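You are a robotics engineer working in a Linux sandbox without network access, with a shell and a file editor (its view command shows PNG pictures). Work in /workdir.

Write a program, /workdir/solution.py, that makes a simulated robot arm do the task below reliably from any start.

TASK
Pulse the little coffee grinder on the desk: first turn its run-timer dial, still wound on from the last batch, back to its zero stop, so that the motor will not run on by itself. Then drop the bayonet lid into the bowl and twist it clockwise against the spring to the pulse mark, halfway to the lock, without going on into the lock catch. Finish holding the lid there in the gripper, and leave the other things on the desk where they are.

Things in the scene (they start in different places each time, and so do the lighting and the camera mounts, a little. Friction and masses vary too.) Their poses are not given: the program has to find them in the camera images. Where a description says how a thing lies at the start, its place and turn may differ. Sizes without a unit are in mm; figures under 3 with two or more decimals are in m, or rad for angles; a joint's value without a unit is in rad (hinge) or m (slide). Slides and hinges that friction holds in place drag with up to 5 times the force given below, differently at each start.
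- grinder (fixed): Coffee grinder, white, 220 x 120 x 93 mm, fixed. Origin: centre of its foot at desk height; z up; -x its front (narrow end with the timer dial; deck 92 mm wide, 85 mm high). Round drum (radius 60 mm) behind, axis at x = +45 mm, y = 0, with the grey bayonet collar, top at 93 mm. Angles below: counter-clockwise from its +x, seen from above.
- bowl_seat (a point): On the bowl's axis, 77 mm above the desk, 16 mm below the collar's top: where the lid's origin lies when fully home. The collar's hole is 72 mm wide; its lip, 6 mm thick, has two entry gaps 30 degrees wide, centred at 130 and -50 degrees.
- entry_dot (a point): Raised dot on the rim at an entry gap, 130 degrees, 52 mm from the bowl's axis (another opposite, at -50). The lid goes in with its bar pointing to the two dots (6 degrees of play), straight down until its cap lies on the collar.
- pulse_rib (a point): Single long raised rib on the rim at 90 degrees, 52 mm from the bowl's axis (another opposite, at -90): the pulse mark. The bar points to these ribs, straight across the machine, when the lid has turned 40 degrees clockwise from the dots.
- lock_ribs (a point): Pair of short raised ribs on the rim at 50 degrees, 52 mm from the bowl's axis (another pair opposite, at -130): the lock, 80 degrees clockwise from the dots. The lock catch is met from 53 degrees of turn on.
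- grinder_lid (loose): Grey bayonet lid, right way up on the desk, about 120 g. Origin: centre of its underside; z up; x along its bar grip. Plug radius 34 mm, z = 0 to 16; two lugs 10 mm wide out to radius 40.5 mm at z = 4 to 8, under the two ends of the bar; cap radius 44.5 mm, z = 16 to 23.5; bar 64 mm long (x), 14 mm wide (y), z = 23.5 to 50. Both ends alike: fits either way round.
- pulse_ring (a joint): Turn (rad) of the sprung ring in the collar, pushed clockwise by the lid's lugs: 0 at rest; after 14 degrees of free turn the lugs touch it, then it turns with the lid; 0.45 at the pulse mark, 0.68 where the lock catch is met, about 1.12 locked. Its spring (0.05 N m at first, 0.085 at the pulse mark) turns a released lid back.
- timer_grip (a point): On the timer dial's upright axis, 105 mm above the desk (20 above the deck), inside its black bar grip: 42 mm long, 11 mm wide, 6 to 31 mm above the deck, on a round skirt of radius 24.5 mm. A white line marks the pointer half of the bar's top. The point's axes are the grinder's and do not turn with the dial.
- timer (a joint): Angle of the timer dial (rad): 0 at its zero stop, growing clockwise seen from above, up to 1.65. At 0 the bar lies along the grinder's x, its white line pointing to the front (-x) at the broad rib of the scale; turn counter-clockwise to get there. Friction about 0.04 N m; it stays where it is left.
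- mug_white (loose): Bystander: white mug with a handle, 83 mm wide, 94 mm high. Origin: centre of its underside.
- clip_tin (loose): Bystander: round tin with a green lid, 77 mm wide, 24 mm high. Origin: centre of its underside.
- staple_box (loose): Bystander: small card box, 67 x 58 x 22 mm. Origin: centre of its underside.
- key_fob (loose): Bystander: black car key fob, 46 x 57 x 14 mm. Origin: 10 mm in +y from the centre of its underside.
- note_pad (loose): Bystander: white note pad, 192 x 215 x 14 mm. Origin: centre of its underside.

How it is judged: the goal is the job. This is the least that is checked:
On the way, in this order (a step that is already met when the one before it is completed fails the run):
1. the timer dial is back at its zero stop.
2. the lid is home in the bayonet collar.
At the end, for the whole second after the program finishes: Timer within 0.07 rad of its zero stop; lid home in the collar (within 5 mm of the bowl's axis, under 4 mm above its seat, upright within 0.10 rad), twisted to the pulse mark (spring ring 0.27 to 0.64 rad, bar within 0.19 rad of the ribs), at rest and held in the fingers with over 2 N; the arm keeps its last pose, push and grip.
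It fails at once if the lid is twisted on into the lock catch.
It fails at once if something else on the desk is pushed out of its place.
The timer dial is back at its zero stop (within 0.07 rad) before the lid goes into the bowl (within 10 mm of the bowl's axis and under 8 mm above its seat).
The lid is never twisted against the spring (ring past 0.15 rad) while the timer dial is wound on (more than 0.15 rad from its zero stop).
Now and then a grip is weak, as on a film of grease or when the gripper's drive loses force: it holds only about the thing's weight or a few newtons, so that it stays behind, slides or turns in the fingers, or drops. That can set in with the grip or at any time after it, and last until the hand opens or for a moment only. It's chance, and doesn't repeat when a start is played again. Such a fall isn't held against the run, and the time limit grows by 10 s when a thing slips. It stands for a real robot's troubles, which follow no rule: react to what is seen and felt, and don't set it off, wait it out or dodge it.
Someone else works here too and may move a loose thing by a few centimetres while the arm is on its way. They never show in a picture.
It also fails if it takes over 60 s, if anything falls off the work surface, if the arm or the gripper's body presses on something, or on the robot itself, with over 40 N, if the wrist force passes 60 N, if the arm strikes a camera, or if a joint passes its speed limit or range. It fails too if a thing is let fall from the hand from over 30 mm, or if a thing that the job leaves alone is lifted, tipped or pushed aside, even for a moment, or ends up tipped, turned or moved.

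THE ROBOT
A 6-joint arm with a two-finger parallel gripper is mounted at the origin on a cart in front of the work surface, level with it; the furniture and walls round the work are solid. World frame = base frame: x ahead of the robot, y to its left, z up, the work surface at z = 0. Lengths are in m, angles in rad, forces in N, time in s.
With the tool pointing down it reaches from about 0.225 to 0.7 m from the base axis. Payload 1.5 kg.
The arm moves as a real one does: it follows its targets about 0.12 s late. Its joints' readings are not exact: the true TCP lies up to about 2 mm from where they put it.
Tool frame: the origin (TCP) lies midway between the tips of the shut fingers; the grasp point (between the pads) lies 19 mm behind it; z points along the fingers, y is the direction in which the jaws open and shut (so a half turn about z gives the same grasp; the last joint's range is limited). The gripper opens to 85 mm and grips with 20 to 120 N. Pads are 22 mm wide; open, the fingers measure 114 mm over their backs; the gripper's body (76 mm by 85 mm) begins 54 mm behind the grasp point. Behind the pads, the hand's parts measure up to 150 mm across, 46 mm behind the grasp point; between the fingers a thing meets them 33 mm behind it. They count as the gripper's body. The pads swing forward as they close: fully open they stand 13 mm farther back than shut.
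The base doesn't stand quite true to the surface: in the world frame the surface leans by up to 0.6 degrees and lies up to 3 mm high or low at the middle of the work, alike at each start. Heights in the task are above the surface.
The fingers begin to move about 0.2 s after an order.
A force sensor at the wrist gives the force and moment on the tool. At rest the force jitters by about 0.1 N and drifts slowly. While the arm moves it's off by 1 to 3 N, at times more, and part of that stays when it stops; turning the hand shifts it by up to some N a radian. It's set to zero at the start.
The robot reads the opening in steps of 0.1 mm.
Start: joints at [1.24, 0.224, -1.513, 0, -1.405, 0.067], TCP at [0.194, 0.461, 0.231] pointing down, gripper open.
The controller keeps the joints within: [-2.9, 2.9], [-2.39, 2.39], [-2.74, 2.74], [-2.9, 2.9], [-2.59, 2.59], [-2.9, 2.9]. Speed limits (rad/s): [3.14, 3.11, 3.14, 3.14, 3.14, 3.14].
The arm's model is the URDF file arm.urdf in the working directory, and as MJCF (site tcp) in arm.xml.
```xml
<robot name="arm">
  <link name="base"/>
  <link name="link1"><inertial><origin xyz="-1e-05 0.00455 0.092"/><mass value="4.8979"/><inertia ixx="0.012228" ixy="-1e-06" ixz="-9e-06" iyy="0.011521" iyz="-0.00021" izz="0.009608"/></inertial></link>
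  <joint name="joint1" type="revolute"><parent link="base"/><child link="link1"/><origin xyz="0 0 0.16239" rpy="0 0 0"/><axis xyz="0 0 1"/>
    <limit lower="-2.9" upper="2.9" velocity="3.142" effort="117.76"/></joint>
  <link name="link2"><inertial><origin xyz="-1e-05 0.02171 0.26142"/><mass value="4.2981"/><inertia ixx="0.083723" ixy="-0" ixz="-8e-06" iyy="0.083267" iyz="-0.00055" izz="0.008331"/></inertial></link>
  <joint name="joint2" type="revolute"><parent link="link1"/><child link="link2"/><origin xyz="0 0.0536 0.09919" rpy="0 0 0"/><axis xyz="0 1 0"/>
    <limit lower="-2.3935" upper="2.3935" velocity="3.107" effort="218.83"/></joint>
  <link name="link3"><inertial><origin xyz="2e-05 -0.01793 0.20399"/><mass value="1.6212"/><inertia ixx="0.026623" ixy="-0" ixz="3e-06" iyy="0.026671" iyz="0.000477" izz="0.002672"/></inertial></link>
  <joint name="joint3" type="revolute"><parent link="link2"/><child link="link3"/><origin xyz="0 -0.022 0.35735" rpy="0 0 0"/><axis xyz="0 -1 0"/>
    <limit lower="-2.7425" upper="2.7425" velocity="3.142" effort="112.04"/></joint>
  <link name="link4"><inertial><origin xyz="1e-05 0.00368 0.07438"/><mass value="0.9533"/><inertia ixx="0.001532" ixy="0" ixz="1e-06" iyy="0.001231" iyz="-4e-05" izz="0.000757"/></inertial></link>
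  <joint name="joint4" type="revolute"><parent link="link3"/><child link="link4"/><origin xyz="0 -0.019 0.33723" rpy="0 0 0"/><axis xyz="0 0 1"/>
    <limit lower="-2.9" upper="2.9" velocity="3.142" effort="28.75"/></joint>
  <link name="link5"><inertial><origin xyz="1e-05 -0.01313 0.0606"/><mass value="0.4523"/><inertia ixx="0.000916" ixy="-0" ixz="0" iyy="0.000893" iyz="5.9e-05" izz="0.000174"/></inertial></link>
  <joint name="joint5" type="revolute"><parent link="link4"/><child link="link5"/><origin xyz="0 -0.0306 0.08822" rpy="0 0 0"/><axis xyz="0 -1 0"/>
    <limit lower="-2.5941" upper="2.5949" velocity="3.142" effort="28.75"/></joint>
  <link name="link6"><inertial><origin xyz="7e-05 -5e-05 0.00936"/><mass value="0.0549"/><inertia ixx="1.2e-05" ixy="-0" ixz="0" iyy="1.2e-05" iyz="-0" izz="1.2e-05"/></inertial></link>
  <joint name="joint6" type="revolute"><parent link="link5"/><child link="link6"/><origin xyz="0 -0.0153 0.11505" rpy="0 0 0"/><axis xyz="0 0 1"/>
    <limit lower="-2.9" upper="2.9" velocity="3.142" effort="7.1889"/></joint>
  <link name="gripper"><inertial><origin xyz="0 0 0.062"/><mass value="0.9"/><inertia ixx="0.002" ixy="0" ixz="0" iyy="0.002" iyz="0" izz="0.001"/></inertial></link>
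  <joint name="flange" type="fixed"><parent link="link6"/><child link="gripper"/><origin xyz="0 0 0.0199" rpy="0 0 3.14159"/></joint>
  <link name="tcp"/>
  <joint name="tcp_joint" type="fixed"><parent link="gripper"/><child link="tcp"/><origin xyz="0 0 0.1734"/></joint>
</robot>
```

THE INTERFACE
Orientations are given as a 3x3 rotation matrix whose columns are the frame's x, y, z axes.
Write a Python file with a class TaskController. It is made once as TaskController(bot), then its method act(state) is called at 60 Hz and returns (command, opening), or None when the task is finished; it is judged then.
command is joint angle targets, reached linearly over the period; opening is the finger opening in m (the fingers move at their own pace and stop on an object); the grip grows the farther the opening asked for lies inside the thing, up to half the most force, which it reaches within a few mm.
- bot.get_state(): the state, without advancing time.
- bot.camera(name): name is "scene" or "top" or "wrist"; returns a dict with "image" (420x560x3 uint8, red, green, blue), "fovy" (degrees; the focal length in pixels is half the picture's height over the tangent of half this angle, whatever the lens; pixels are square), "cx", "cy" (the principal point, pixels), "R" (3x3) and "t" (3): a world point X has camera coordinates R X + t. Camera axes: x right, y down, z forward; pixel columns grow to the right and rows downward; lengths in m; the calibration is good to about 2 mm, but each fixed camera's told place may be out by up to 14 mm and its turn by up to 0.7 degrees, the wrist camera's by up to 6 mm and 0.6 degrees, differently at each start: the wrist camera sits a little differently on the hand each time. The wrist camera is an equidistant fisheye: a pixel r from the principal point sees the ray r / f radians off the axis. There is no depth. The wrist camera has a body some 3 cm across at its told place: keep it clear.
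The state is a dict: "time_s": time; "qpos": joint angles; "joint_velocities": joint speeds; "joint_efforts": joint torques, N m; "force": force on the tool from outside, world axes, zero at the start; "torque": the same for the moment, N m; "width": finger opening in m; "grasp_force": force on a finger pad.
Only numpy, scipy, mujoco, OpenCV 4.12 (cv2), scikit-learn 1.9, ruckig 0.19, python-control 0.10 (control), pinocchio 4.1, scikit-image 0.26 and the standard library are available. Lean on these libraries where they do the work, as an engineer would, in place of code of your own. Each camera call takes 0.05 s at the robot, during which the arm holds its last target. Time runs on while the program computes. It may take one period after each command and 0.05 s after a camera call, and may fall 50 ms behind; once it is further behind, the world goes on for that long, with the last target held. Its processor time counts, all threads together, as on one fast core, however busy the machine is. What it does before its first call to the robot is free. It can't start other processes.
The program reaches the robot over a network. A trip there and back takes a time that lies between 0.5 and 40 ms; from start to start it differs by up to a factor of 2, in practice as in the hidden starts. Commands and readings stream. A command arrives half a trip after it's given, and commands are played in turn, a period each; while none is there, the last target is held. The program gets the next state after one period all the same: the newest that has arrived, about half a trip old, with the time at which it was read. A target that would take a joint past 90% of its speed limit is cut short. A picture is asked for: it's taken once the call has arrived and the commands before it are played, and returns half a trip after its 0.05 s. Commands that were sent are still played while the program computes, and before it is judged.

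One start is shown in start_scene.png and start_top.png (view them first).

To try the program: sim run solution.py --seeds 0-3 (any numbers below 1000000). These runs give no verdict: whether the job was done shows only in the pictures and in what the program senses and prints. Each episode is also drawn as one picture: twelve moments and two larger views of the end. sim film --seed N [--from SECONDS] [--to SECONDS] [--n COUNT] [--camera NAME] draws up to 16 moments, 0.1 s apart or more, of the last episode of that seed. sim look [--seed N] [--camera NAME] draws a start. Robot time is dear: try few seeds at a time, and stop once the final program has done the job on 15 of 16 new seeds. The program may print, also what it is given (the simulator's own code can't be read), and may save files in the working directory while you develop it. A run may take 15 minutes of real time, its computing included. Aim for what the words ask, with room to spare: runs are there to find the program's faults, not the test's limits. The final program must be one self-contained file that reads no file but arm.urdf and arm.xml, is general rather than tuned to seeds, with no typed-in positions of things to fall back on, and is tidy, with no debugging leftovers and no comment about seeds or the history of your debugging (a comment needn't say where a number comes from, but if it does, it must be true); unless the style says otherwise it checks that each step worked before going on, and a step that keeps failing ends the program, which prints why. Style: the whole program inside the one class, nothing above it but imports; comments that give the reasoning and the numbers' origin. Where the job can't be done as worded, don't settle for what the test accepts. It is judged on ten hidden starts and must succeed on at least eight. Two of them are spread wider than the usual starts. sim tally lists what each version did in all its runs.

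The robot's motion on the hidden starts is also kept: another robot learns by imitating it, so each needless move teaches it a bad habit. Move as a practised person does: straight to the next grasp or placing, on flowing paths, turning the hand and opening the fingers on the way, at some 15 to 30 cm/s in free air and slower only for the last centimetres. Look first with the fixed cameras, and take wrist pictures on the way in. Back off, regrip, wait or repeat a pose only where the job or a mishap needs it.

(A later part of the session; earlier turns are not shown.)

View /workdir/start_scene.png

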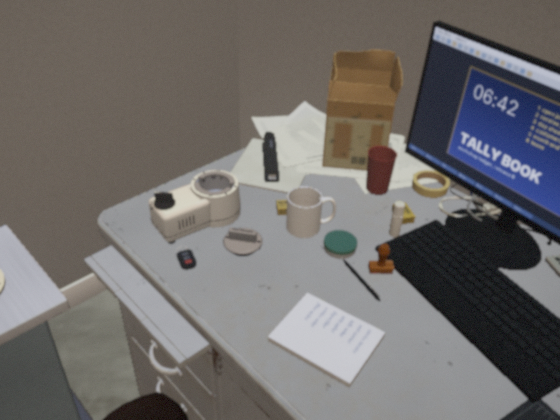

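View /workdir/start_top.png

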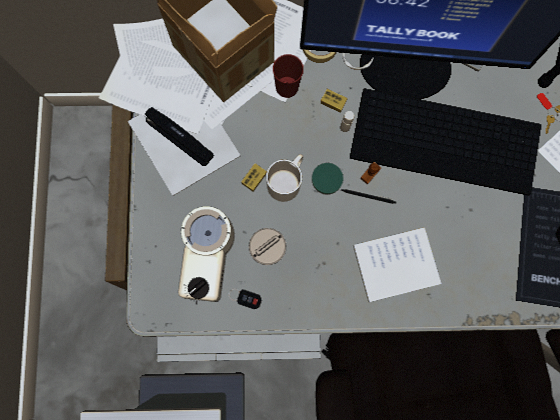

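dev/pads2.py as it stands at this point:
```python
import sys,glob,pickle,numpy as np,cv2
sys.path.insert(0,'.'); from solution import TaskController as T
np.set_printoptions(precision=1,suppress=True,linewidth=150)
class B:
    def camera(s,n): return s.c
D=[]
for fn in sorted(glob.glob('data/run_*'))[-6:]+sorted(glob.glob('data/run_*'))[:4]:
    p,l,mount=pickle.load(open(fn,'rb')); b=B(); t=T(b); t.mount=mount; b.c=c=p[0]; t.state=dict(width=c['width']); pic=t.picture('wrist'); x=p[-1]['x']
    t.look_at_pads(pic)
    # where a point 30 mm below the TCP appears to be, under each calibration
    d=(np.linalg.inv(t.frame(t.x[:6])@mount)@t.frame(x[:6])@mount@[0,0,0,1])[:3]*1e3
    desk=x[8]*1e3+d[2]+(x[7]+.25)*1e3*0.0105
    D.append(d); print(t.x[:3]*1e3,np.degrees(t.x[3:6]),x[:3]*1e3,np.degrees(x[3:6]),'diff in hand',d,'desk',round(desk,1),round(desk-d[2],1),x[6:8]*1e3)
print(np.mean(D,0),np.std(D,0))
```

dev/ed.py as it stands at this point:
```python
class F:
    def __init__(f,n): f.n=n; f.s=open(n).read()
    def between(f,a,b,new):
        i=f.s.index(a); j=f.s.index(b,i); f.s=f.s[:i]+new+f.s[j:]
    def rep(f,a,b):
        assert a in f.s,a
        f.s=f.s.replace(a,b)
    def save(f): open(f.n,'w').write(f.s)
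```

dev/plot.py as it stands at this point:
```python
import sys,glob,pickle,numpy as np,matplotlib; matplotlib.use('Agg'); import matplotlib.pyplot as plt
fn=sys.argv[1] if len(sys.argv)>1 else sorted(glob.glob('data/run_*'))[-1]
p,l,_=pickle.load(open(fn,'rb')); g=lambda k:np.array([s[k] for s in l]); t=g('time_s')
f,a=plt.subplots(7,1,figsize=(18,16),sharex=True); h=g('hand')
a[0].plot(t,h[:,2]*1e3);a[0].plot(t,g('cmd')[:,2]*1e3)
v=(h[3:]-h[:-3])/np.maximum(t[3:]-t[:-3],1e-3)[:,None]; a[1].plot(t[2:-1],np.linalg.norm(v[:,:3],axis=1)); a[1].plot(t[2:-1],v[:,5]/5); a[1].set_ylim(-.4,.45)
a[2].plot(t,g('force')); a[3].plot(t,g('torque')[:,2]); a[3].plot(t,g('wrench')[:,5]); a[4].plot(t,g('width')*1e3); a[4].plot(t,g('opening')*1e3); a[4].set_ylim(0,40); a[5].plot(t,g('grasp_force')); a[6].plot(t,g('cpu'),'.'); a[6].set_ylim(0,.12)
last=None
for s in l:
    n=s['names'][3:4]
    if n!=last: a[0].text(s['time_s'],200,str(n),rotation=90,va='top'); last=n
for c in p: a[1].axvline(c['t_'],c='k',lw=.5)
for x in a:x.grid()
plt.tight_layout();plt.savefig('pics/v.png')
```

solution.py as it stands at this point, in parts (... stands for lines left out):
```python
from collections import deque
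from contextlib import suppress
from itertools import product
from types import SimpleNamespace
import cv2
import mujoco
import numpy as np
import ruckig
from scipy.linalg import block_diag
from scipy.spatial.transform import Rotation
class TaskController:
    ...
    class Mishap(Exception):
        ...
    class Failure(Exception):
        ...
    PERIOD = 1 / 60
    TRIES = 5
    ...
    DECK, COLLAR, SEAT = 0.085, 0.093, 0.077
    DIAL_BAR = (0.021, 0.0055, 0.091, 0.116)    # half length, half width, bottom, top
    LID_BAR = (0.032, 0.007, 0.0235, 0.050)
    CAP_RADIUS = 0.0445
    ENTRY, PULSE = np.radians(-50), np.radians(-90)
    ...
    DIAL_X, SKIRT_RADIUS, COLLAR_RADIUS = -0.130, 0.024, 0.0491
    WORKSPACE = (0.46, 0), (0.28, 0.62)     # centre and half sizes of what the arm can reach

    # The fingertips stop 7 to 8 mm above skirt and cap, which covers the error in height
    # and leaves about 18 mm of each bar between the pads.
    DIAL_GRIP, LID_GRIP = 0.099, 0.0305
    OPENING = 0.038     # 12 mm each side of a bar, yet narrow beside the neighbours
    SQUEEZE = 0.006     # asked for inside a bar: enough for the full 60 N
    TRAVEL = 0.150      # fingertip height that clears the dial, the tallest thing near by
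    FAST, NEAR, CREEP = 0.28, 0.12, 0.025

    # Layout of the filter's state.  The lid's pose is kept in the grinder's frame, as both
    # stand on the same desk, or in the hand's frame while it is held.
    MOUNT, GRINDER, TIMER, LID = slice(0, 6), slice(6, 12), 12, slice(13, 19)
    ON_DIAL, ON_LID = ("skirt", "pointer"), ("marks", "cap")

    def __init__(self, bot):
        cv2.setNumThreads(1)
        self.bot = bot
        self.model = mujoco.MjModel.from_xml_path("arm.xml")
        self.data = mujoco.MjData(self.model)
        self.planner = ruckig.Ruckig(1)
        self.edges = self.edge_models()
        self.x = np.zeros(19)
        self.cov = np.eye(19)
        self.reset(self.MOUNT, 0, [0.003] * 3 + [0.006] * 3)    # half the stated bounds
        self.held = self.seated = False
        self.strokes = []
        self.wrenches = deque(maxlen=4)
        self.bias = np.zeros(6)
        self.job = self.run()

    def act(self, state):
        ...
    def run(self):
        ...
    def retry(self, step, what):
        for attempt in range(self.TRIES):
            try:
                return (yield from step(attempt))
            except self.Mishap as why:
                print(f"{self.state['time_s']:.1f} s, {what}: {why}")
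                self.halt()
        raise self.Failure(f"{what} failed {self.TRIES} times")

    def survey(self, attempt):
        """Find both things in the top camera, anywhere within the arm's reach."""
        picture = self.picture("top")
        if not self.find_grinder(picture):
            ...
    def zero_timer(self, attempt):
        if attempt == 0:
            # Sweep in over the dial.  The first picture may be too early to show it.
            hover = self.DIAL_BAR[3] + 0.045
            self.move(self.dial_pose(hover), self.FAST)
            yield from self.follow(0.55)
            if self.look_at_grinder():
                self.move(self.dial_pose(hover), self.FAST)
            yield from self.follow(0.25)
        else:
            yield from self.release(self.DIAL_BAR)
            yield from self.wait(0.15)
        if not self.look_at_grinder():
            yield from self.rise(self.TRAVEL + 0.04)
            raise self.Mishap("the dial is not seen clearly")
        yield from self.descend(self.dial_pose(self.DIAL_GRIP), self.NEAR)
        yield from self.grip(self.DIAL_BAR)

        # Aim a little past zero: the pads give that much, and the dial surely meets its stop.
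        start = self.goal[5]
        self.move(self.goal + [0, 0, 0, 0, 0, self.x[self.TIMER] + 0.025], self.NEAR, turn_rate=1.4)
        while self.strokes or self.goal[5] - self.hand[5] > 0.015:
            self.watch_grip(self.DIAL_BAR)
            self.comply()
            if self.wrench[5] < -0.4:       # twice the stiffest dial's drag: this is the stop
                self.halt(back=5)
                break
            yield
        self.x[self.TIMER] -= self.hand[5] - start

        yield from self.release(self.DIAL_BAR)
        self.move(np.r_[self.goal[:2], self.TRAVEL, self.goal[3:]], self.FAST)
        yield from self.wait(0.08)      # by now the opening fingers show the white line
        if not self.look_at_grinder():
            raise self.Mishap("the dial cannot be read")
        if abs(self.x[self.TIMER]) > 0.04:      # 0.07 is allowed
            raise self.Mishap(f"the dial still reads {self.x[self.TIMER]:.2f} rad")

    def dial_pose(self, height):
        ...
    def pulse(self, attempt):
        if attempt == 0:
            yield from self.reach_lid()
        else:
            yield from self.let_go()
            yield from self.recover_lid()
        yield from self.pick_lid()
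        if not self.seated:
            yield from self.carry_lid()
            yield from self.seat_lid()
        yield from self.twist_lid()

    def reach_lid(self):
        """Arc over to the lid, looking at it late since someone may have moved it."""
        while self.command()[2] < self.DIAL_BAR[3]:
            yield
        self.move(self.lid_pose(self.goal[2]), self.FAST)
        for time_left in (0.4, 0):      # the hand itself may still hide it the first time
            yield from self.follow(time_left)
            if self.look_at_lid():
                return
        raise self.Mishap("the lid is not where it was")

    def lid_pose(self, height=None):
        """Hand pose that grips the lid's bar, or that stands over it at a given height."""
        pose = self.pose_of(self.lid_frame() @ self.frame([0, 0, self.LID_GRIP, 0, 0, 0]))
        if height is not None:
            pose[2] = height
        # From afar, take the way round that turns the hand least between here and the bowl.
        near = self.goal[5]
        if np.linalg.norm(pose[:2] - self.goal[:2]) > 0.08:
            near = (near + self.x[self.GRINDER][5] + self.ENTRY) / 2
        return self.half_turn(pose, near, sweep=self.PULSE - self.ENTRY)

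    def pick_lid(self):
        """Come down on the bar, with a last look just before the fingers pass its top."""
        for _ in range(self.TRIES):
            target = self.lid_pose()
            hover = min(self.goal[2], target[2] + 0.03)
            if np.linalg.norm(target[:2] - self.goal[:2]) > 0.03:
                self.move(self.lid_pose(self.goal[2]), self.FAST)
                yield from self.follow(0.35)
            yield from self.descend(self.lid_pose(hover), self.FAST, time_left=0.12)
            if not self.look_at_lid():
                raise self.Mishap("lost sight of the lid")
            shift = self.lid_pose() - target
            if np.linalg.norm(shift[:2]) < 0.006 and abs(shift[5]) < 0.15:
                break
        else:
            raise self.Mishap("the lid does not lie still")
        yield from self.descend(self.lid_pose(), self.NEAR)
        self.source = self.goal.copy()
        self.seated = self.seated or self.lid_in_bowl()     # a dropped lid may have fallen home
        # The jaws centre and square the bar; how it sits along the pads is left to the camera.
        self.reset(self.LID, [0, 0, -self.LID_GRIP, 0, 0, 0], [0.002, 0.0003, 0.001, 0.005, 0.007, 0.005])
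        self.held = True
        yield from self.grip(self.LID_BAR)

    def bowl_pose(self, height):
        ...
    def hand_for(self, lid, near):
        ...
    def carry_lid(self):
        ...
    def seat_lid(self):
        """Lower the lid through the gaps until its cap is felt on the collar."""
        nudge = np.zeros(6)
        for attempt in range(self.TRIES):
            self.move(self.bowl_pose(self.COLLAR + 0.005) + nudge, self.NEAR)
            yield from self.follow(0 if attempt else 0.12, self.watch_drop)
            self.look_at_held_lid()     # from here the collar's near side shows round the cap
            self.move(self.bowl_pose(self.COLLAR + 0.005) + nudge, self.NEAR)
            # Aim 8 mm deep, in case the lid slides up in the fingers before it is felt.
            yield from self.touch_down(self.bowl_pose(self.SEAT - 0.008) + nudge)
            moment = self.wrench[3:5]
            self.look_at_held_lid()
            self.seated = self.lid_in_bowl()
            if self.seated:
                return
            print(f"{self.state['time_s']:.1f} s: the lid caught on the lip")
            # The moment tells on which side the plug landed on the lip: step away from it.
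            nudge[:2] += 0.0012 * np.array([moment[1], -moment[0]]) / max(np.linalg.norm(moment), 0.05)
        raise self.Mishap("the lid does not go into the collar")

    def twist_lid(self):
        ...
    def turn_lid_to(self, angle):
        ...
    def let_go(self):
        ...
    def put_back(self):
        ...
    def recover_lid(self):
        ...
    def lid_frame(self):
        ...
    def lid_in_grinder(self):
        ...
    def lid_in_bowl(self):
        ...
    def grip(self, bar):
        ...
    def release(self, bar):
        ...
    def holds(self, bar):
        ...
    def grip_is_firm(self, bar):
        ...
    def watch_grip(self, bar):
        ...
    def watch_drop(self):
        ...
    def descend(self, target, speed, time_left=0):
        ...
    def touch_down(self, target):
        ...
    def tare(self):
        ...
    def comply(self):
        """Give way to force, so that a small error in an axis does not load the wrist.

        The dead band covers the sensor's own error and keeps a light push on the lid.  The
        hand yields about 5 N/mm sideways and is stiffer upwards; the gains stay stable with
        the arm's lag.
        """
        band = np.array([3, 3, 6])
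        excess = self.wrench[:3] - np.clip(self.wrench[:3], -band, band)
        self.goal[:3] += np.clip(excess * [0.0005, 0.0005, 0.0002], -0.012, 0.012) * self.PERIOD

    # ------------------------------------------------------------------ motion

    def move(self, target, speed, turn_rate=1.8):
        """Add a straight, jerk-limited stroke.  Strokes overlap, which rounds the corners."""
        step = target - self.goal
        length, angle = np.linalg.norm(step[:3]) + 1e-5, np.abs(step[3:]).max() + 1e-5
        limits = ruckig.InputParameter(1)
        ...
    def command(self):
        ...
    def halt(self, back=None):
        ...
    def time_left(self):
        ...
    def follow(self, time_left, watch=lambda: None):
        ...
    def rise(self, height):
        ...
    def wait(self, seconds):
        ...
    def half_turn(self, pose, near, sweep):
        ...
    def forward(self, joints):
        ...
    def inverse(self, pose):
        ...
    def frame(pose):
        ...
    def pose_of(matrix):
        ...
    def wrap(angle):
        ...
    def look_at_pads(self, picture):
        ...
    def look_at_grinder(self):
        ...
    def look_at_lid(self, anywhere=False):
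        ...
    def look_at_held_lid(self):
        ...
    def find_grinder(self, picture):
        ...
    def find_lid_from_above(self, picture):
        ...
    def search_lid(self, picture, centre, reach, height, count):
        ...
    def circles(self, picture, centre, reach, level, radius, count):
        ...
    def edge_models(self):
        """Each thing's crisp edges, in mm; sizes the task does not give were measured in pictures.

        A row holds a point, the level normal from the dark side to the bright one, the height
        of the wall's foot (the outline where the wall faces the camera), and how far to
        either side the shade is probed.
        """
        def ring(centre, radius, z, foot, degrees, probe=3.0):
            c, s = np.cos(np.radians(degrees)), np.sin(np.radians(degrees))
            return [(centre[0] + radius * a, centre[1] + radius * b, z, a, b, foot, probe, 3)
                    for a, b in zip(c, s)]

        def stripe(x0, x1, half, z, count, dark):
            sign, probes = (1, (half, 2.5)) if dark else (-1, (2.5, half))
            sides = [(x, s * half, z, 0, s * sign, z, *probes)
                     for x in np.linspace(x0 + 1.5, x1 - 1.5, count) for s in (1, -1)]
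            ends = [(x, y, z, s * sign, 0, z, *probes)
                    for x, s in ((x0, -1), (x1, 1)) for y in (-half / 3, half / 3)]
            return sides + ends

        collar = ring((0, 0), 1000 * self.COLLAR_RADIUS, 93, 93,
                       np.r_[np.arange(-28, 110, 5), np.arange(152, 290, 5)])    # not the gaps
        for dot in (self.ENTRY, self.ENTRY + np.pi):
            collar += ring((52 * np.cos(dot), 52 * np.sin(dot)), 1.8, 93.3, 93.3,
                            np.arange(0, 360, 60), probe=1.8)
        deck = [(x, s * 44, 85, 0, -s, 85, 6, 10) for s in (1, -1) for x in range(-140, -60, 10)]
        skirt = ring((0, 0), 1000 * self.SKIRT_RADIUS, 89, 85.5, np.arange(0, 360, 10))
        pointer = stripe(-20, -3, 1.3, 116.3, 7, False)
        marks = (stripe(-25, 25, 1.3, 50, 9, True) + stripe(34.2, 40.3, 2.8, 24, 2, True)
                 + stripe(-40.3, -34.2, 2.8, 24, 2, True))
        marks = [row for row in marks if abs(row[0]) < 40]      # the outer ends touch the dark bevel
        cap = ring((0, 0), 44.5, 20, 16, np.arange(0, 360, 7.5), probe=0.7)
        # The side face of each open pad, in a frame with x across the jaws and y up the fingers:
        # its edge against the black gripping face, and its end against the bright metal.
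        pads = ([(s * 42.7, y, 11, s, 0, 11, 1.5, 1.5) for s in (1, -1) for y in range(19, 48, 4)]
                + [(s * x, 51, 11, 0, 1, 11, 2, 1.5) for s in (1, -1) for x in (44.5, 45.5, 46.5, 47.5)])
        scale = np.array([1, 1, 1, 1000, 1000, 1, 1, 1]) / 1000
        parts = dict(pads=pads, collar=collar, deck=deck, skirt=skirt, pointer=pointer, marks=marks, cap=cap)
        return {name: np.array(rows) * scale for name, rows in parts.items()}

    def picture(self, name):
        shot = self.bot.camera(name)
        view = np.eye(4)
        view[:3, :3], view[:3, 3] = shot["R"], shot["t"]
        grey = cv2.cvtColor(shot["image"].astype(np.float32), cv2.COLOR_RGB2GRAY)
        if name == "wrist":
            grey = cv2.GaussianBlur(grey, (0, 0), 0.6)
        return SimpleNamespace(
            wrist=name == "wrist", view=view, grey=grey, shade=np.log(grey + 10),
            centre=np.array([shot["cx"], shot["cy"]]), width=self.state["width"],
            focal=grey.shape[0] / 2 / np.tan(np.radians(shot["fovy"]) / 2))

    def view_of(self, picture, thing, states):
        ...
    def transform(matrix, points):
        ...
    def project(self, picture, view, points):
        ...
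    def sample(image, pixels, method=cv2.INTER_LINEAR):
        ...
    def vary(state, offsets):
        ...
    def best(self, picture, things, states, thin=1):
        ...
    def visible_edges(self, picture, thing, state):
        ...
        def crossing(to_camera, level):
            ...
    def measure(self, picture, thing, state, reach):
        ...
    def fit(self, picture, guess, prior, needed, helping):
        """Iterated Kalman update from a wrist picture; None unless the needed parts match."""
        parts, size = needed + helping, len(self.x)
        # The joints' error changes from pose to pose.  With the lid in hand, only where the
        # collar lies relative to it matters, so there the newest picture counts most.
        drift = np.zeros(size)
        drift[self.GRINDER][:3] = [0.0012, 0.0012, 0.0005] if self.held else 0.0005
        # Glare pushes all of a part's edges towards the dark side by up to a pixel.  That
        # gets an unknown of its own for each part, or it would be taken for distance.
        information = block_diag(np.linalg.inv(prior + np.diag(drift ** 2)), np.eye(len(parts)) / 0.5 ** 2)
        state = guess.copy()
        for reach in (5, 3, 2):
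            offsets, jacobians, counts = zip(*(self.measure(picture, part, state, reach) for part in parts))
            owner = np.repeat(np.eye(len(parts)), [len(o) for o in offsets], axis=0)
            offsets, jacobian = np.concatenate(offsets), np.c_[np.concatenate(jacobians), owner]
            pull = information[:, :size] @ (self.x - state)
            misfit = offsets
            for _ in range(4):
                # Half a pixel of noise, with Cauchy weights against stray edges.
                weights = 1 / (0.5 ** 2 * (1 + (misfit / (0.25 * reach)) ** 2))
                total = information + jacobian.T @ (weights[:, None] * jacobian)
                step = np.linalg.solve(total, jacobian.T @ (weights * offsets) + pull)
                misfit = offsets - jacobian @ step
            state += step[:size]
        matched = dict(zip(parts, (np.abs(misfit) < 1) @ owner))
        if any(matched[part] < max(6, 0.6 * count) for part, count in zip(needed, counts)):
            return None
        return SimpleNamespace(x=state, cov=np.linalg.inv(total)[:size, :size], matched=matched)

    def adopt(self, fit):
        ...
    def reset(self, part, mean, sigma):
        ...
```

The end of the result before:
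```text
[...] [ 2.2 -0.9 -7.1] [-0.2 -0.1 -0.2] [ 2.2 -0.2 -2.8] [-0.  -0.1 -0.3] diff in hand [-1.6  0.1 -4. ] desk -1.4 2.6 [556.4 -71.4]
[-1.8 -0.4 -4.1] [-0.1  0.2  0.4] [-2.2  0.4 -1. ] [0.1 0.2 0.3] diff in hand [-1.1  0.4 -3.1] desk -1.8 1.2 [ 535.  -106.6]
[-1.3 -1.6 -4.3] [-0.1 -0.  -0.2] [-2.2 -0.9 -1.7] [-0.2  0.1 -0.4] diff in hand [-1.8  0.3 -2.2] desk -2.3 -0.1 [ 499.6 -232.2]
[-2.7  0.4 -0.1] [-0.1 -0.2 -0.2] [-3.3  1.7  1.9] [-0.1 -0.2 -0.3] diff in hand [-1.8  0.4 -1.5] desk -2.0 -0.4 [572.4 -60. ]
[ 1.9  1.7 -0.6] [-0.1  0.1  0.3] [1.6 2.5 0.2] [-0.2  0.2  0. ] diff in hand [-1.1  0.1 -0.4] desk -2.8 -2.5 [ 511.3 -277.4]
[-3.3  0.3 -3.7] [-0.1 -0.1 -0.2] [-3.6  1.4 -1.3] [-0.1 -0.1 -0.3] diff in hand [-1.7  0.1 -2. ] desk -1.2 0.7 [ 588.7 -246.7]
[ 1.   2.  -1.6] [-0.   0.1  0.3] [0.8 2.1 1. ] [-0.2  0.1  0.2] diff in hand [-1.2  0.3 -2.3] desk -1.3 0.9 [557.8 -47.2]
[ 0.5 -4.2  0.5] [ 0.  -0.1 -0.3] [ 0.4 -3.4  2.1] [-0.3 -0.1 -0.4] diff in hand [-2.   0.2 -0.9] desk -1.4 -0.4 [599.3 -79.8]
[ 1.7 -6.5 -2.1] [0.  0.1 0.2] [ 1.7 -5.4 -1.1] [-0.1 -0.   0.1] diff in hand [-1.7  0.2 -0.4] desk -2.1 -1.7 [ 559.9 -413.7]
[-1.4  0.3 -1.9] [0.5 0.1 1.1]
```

```bash
cd /workdir; cp solution.py /tmp/s.py; for g in 43.4 43.6; do for top in 50 50.5 51; do sed "s/s \* 42.7, y/s * $g, y/; s/(s \* x, 51,/(s * x, $top,/; s/(44.5, 45.5, 46.5, 47.5)/(45, 46, 47, 48)/" /tmp/s.py > solution.py; echo $g $top $(python dev/pads2.py | tail -1); done; done; cp /tmp/s.py solution.py
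```

```text
43.4 50 [-0.5 0.2 -1.5] [0.5 0.1 1.1]
43.4 50.5 [-0.5 0.1 -1. ] [0.5 0.1 1.2]
43.4 51 [-0.5 0.2 -0.6] [0.5 0.1 1.1]
43.6 50 [-0.2 0.1 -1.1] [0.5 0.1 1.1]
43.6 50.5 [-0.2 0.1 -0.6] [0.5 0.1 1.2]
43.6 51 [-0.2 0.1 -0.2] [0.5 0.1 1.1]
```

```bash
cd /workdir; cat > dev/edit5.py <<'E'
from ed import F
f=F('solution.py'); rep=f.rep
rep('s * 42.7, y','s * 43.6, y'); rep('(44.5, 45.5, 46.5, 47.5)','(45, 46, 47, 48)')
f.between('''        if attempt == 0:
            # Sweep in''','''        yield from self.grip(self.DIAL_BAR)''','''        if attempt == 0:
            # Sweep in over the dial.  Some lighting blurs pictures, so look only while braking.
            self.move(self.dial_pose(self.DIAL_BAR[3] + 0.045), self.FAST)
            yield from self.follow(0.12)
        else:
            yield from self.release(self.DIAL_BAR)
            yield from self.wait(0.15)
        if not self.look_at_grinder():
            yield from self.wait(0.2)
            if not self.look_at_grinder():
                yield from self.rise(self.TRAVEL + 0.04)
                raise self.Mishap("the dial is not seen clearly")
        yield from self.descend(self.dial_pose(self.DIAL_GRIP), self.NEAR, time_left=0.45)
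        if attempt == 0:
            self.look_at_grinder()      # a sharper look, with the fingers still above the bar
        yield from self.descend(self.dial_pose(self.DIAL_GRIP), self.NEAR)
''')
f.between('''        """Arc over to the lid, looking''','''    def lid_pose''','''        """Arc over to the lid and look on the way down, since someone may have moved it."""
        while self.command()[2] < self.DIAL_BAR[3]:
            yield
        self.move(self.lid_pose(self.goal[2]), self.FAST)
        yield from self.follow(0.4)
        self.move(self.lid_pose(self.lid_pose()[2] + self.HOVER), self.FAST)
        yield from self.wait(0.27)
        if not self.look_at_lid():
            yield from self.wait(0.2)
            if not self.look_at_lid():
                raise self.Mishap("the lid is not where it was")

''')
f.between('''        for _ in range(self.TRIES):
            target = self.lid_pose()''','''        else:
            raise self.Mishap("the lid does not lie still")''','''        for attempt in range(self.TRIES):
            target = self.lid_pose()
            hover = self.lid_pose(min(self.goal[2], target[2] + self.HOVER))
            yield from self.descend(hover, self.FAST, time_left=0 if attempt else 0.2)
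            yield from self.descend(target, self.NEAR, time_left=0.38)
            if not self.look_at_lid():
                raise self.Mishap("lost sight of the lid")
            shift = self.lid_pose() - target
            if np.linalg.norm(shift[:2]) < 0.006 and abs(shift[5]) < 0.15:
                break
            self.halt()
''')
rep('''    FAST, NEAR''','''    HOVER = 0.032       # this far above the grip the fingertips are 12 mm over the lid's bar
    FAST, NEAR''')
f.between('''        """Give way to force''','''    # ------------------------------------------------------------------ motion''','''        """Give way sideways, so that a small error in an axis does not load the wrist.

        The 3 N dead band covers the sensor's own error.  The hand yields about 5 N/mm, so
        0.5 mm/s per N stays stable with the arm's lag.
        """
        excess = self.wrench[:2] - np.clip(self.wrench[:2], -3, 3)
        self.goal[:2] += np.clip(0.0005 * excess, -0.012, 0.012) * self.PERIOD

''')
rep('''        drift[self.GRINDER][:3] = [0.0012, 0.0012, 0.0005] if self.held else 0.0005
''','''        drift[self.GRINDER][:3] = [0.0012, 0.0012, 0.0005] if self.held else 0.0005
        # Motion blur may shift this one picture: it must not bind the earlier ones, or the later.
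        blur = np.zeros(size)
        blur[self.GRINDER][:3] = 0.1 * picture.lead
''')
rep('np.diag(drift ** 2)','np.diag(drift ** 2 + blur ** 2)')
rep('''        return SimpleNamespace(x=state, cov=np.linalg.inv(total)[:size, :size], matched=matched)''','''        cov = np.linalg.inv(total)[:size, :size] + np.diag(blur ** 2)
        return SimpleNamespace(x=state, cov=cov, matched=matched)''')
rep('''width=self.state["width"],
''','''width=self.state["width"],
            lead=np.linalg.norm(self.command()[:3] - self.hand[:3]),    # 0.12 s of the arm's motion
''')
rep('0.1 * picture.lead','0.06 * picture.lead')
rep('''        self.held = self.seated = False
''','''        self.held = self.seated = False
        self.goal = self.hand = np.zeros(6)
''')
f.save()
E
PYTHONPATH=dev python dev/edit5.py; sed -i 's/VERB=0/VERB=1/' dev/wrap.py; sim run dev/wrap.py --seeds 11-14 | grep -v drawn | cut -c1-170; python dev/plot.py $(ls data/run_* | tail -4 | head -1)
```

View /workdir/pics/v.png

```text
seed 11: stopped at 9.85 s: the force at the wrist passed 60 N (9.85 s)
  peaks (forces smoothed over 0.04 s; joint_speed as a share of its limit): {'wrist_N': 60.21, 'joint_speed': 0.69}
  printed:
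    /workdir/data/run_1799220104523766954.pkl
      0.00 True pad22 m[1.5 2.5 1.5|-0.1 0.2 0.2] sd[0.7 0.6 0.9] g[0.0 0.0 0.0|0.0 0.0 0.0] T0.000 l[0.0 0.0 0.0|0.0 0.0 0.0]
      3.10 True ski20 poi18 col43 m[1.6 2.6 1.5|-0.1 0.2 0.3] sd[0.6 0.5 0.8] g[511.2 -278.4 -0.8|-0.0 -0.1 -11.9] T0.733 l[-21.2 211.1 0.0|0.0 0.0 98.0]
      3.53 True ski24 poi18 col67 m[1.6 2.8 1.5|0.0 0.2 0.3] sd[0.6 0.5 0.8] g[511.2 -276.3 -1.5|-0.2 -0.2 -11.7] T0.714 l[-21.2 211.1 0.0|0.0 0.0 98.0]
      5.75 True ski15 poi18 col33 m[1.6 2.5 1.6|-0.1 0.2 0.3] sd[0.5 0.4 0.8] g[510.7 -276.8 -0.0|-0.4 0.1 -11.6] T-0.004 l[-21.2 211.1 0.0|0.0 0.0 98.0]
      7.17 True mar28 cap42 m[1.7 2.5 1.6|-0.1 0.2 0.3] sd[0.5 0.4 0.8] g[510.7 -276.8 -0.5|-0.4 0.1 -11.6] T-0.004 l[-21.8 212.2 -0.0|-0.0 0.0 98.1]
      7.68 True mar28 cap32 m[1.9 2.5 1.7|-0.1 0.1 0.3] sd[0.5 0.4 0.8] g[510.7 -276.8 -1.4|-0.5 0.1 -11.5] T-0.005 l[-21.7 211.5 -0.0|-0.1 0.1 98.7]
    8.9 s, bringing the lid to the pulse mark: the grip has gone weak
seed 12: ran (13.33 s, 0.06 s of it while the program computed)
  peaks (forces smoothed over 0.04 s; joint_speed as a share of its limit): {'wrist_N': 26.03, 'joint_speed': 0.43}
  printed:
    /workdir/data/run_1799220104782342569.pkl
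      0.00 True pad24 m[0.3 -2.2 -5.3|-0.1 -0.1 0.0] sd[0.7 0.6 0.8] g[0.0 0.0 0.0|0.0 0.0 0.0] T0.000 l[0.0 0.0 0.0|0.0 0.0 0.0]
      2.62 True ski31 poi16 col66 m[0.3 -2.0 -5.2|0.0 -0.1 0.0] sd[0.6 0.5 0.8] g[554.3 -66.2 -1.0|-0.1 -0.2 9.4] T0.996 l[-124.8 -126.1 0.0|0.0 0.0 149.0]
      3.02 True ski26 poi16 col64 m[0.3 -2.0 -5.2|0.0 -0.1 0.0] sd[0.6 0.5 0.8] g[554.2 -66.2 -0.7|-0.2 -0.2 9.4] T0.993 l[-124.8 -126.1 0.0|0.0 0.0 149.0]
      5.45 True ski15 poi18 col25 m[0.7 -2.2 -5.1|-0.1 -0.3 0.1] sd[0.5 0.4 0.8] g[553.5 -66.9 -0.6|-0.3 -0.0 9.5] T0.004 l[-124.8 -126.1 0.0|0.0 0.0 149.0]
      6.47 True mar28 cap44 m[0.6 -2.2 -5.1|-0.1 -0.2 0.1] sd[0.5 0.4 0.8] g[553.5 -66.9 -1.1|-0.3 -0.0 9.5] T0.003 l[-126.8 -125.7 -0.0|0.1 0.0 148.5]
      6.97 True mar28 cap29 m[0.5 -2.1 -5.1|-0.1 -0.2 0.1] sd[0.5 0.4 0.8] g[553.5 -66.9 -0.8|-0.3 -0.1 9.5] T0.002 l[-126.8 -125.3 -0.0|0.0 0.0 148.4]
      8.28 True mar28 cap21 col0 m[0.5 -2.1 -5.2|-0.0 -0.2 0.1] sd[0.4 0.4 0.6] g[553.5 -66.9 -0.9|-0.3 -0.1 9.5] T0.003 l[-0.1 0.1 -30.3|-0.1 -0.1 -0.0]
      9.28 True mar28 cap20 col22 m[0.5 -2.1 -5.2|-0.0 -0.2 0.1] sd[0.4 0.4 0.6] g[553.6 -66.8 -1.3|-0.3 -0.0 9.5] T0.003 l[-0.0 0.1 -30.3|-0.1 -0.1 -0.0]
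      9.67 True mar28 cap18 col23 m[0.5 -2.1 -5.2|-0.0 -0.2 0.1] sd[0.4 0.4 0.6] g[553.7 -67.0 -1.2|-0.3 -0.0 9.5] T0.003 l[0.0 0.1 -30.3|-0.1 -0.2 -0.0]
      10.74 True mar28 cap21 col30 m[0.5 -2.0 -5.2|-0.0 -0.2 0.1] sd[0.4 0.3 0.6] g[553.7 -66.9 -1.8|-0.3 -0.0 9.5] T0.003 l[0.0 0.1 -30.3|-0.1 -0.2 -0.0]
      seat 0.1 -0.1 78.0 -0.0 -0.0 -50.0 F -1.9 1.0 9.3
      11.97 True mar28 cap20 col28 m[0.5 -2.1 -5.1|-0.0 -0.2 0.1] sd[0.4 0.3 0.6] g[554.4 -66.7 -1.7|-0.3 -0.1 9.5] T0.003 l[0.1 0.1 -30.3|-0.1 -0.2 -0.0]
      seat 0.1 -0.5 77.9 -0.0 -0.1 -89.4 F -2.0 -0.5 19.3
    Done at 12.0 s: timer +0.003 rad, bar +0.010 rad from the ribs, lid +0.9 mm above its seat, twist 0.24 N m, grip 63 N
seed 13: ran (14.66 s, 0.06 s of it while the program computed)
  peaks (forces smoothed over 0.04 s; joint_speed as a share of its limit): {'wrist_N': 25.17, 'joint_speed': 0.43}; upsets: ['grinder_lid was moved 32 mm at 6.3 s']
  printed:
    /workdir/data/run_1799220104875805236.pkl
      0.00 True pad24 m[2.9 -0.2 -3.9|0.0 0.2 0.2] sd[0.7 0.6 0.8] g[0.0 0.0 0.0|0.0 0.0 0.0] T0.000 l[0.0 0.0 0.0|0.0 0.0 0.0]
      2.70 True ski32 poi14 col66 m[2.8 0.1 -3.9|0.2 0.2 0.2] sd[0.6 0.5 0.8] g[554.3 -94.1 -0.7|-0.3 -0.1 4.0] T1.004 l[-183.0 -264.1 0.0|0.0 0.0 75.0]
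      3.12 True ski26 poi11 col64 m[2.8 0.2 -4.0|0.2 0.2 0.2] sd[0.6 0.5 0.8] g[554.1 -94.1 -0.8|-0.4 -0.1 4.0] T1.015 l[-183.0 -264.1 0.0|0.0 0.0 75.0]
      5.58 True ski13 poi18 col29 m[2.9 -0.0 -3.9|0.1 0.1 0.2] sd[0.5 0.4 0.8] g[553.9 -94.4 -0.6|-0.5 -0.0 4.0] T0.006 l[-183.0 -264.1 0.0|0.0 0.0 75.0]
      7.15 True mar28 cap48 m[2.9 0.1 -3.9|0.1 0.2 0.2] sd[0.5 0.4 0.8] g[553.9 -94.4 -1.3|-0.5 -0.0 4.0] T0.006 l[-197.4 -291.3 -0.0|-0.0 0.0 75.3]
      7.67 True mar28 cap34 m[3.0 0.1 -3.9|0.2 0.1 0.2] sd[0.5 0.3 0.8] g[553.8 -94.3 -2.1|-0.5 0.0 4.0] T0.007 l[-197.2 -290.2 -0.0|0.0 0.0 75.4]
      8.97 True mar28 cap21 col0 m[2.9 0.2 -3.9|0.2 0.2 0.2] sd[0.4 0.3 0.6] g[553.8 -94.3 -2.1|-0.5 0.0 4.0] T0.007 l[-1.3 -0.0 -30.3|-0.0 -0.1 -0.0]
      10.60 True mar28 cap17 col19 m[2.9 0.2 -3.9|0.2 0.2 0.2] sd[0.4 0.3 0.6] g[553.6 -94.7 -1.0|-0.5 0.0 4.0] T0.006 l[-1.3 -0.1 -30.3|-0.1 -0.1 -0.0]
      10.96 True mar28 cap19 col25 m[2.9 0.2 -3.9|0.2 0.2 0.2] sd[0.4 0.3 0.6] g[553.7 -94.8 -1.6|-0.5 0.0 4.0] T0.007 l[-1.2 -0.0 -30.3|-0.0 -0.2 -0.0]
      12.04 True mar28 cap21 col31 m[2.9 0.2 -4.0|0.2 0.2 0.2] sd[0.4 0.3 0.6] g[553.7 -94.6 -1.7|-0.4 -0.0 4.0] T0.006 l[-1.2 -0.1 -30.3|-0.1 -0.2 -0.0]
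      seat 0.1 0.1 77.7 -0.0 -0.0 -50.0 F -3.0 2.0 12.1
      13.30 True mar28 cap21 col28 m[2.9 0.2 -3.9|0.2 0.2 0.2] sd[0.4 0.3 0.6] g[554.4 -94.4 -1.8|-0.4 -0.0 4.0] T0.006 l[-1.2 -0.1 -30.2|-0.1 -0.2 0.0]
      seat 0.7 -0.0 77.8 -0.0 -0.1 -89.4 F -1.8 -1.3 23.6
    Done at 13.3 s: timer +0.006 rad, bar +0.010 rad from the ribs, lid +0.8 mm above its seat, twist 0.29 N m, grip 64 N
seed 14: ran (15.15 s, 0.07 s of it while the program computed)
  peaks (forces smoothed over 0.04 s; joint_speed as a share of its limit): {'wrist_N': 14.04, 'joint_speed': 0.44}
  printed:
    /workdir/data/run_1799220104804224494.pkl
      0.00 True pad24 m[1.9 1.4 -2.0|-0.0 -0.1 -0.1] sd[0.7 0.6 0.8] g[0.0 0.0 0.0|0.0 0.0 0.0] T0.000 l[0.0 0.0 0.0|0.0 0.0 0.0]
      3.44 True ski29 poi16 col68 m[1.9 1.7 -2.1|0.1 -0.1 -0.1] sd[0.6 0.5 0.8] g[646.2 -268.8 0.6|-0.2 -0.1 12.8] T1.096 l[-73.6 278.3 0.0|0.0 0.0 130.0]
      3.84 True ski29 poi16 col68 m[1.9 1.8 -2.2|0.1 -0.1 -0.1] sd[0.6 0.5 0.8] g[646.2 -268.9 0.7|-0.2 -0.1 12.7] T1.097 l[-73.6 278.3 0.0|0.0 0.0 130.0]
      6.35 True ski12 poi18 col30 m[2.2 1.5 -2.0|-0.0 -0.2 -0.0] sd[0.5 0.4 0.8] g[645.8 -269.8 1.2|-0.4 -0.0 12.8] T-0.001 l[-73.6 278.3 0.0|0.0 0.0 130.0]
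      7.91 True mar28 cap41 m[2.3 1.5 -2.0|-0.0 -0.2 -0.0] sd[0.5 0.4 0.8] g[645.8 -269.9 0.5|-0.5 -0.0 12.8] T-0.003 l[-75.1 277.0 -0.0|0.0 0.0 130.8]
      8.42 True mar28 cap31 m[2.2 1.5 -2.0|-0.0 -0.2 -0.0] sd[0.5 0.4 0.8] g[645.8 -269.9 0.6|-0.5 -0.0 12.8] T-0.004 l[-75.3 277.3 -0.0|0.0 0.1 130.8]
      9.72 True mar28 cap21 col0 m[2.3 1.5 -2.0|-0.0 -0.2 -0.0] sd[0.4 0.4 0.6] g[645.8 -269.9 0.6|-0.5 -0.0 12.8] T-0.004 l[-0.3 0.0 -30.5|-0.1 0.1 -0.1]
      11.12 True mar28 cap18 col38 m[2.3 1.5 -2.0|-0.0 -0.2 -0.0] sd[0.4 0.4 0.6] g[646.2 -270.4 0.1|-0.5 -0.0 12.9] T-0.003 l[-0.3 0.1 -30.5|-0.0 0.1 -0.1]
      11.50 True mar28 cap19 col26 m[2.3 1.5 -1.9|-0.0 -0.2 -0.0] sd[0.4 0.4 0.6] g[646.0 -270.2 -0.1|-0.5 -0.0 12.9] T-0.003 l[-0.3 0.1 -30.5|-0.1 -0.0 -0.1]
      12.57 True mar28 cap21 col32 m[2.3 1.6 -2.0|0.0 -0.2 -0.0] sd[0.4 0.4 0.6] g[646.0 -270.0 -0.9|-0.5 -0.0 12.8] T-0.005 l[-0.3 0.1 -30.5|-0.1 0.0 -0.1]
      seat 0.1 -0.2 78.4 -0.0 0.1 -50.0 F -1.0 1.0 6.5
      13.79 True mar28 cap20 col29 m[2.2 1.5 -1.9|-0.0 -0.2 -0.0] sd[0.4 0.4 0.6] g[646.8 -269.7 -0.7|-0.5 -0.1 12.8] T-0.005 l[-0.3 0.1 -30.4|-0.1 0.0 -0.0]
      seat -0.1 -0.7 78.3 0.0 0.0 -89.5 F 1.6 0.8 13.1
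    Done at 13.8 s: timer -0.005 rad, bar +0.009 rad from the ribs, lid +1.3 mm above its seat, twist 0.20 N m, grip 63 N
4 run
```

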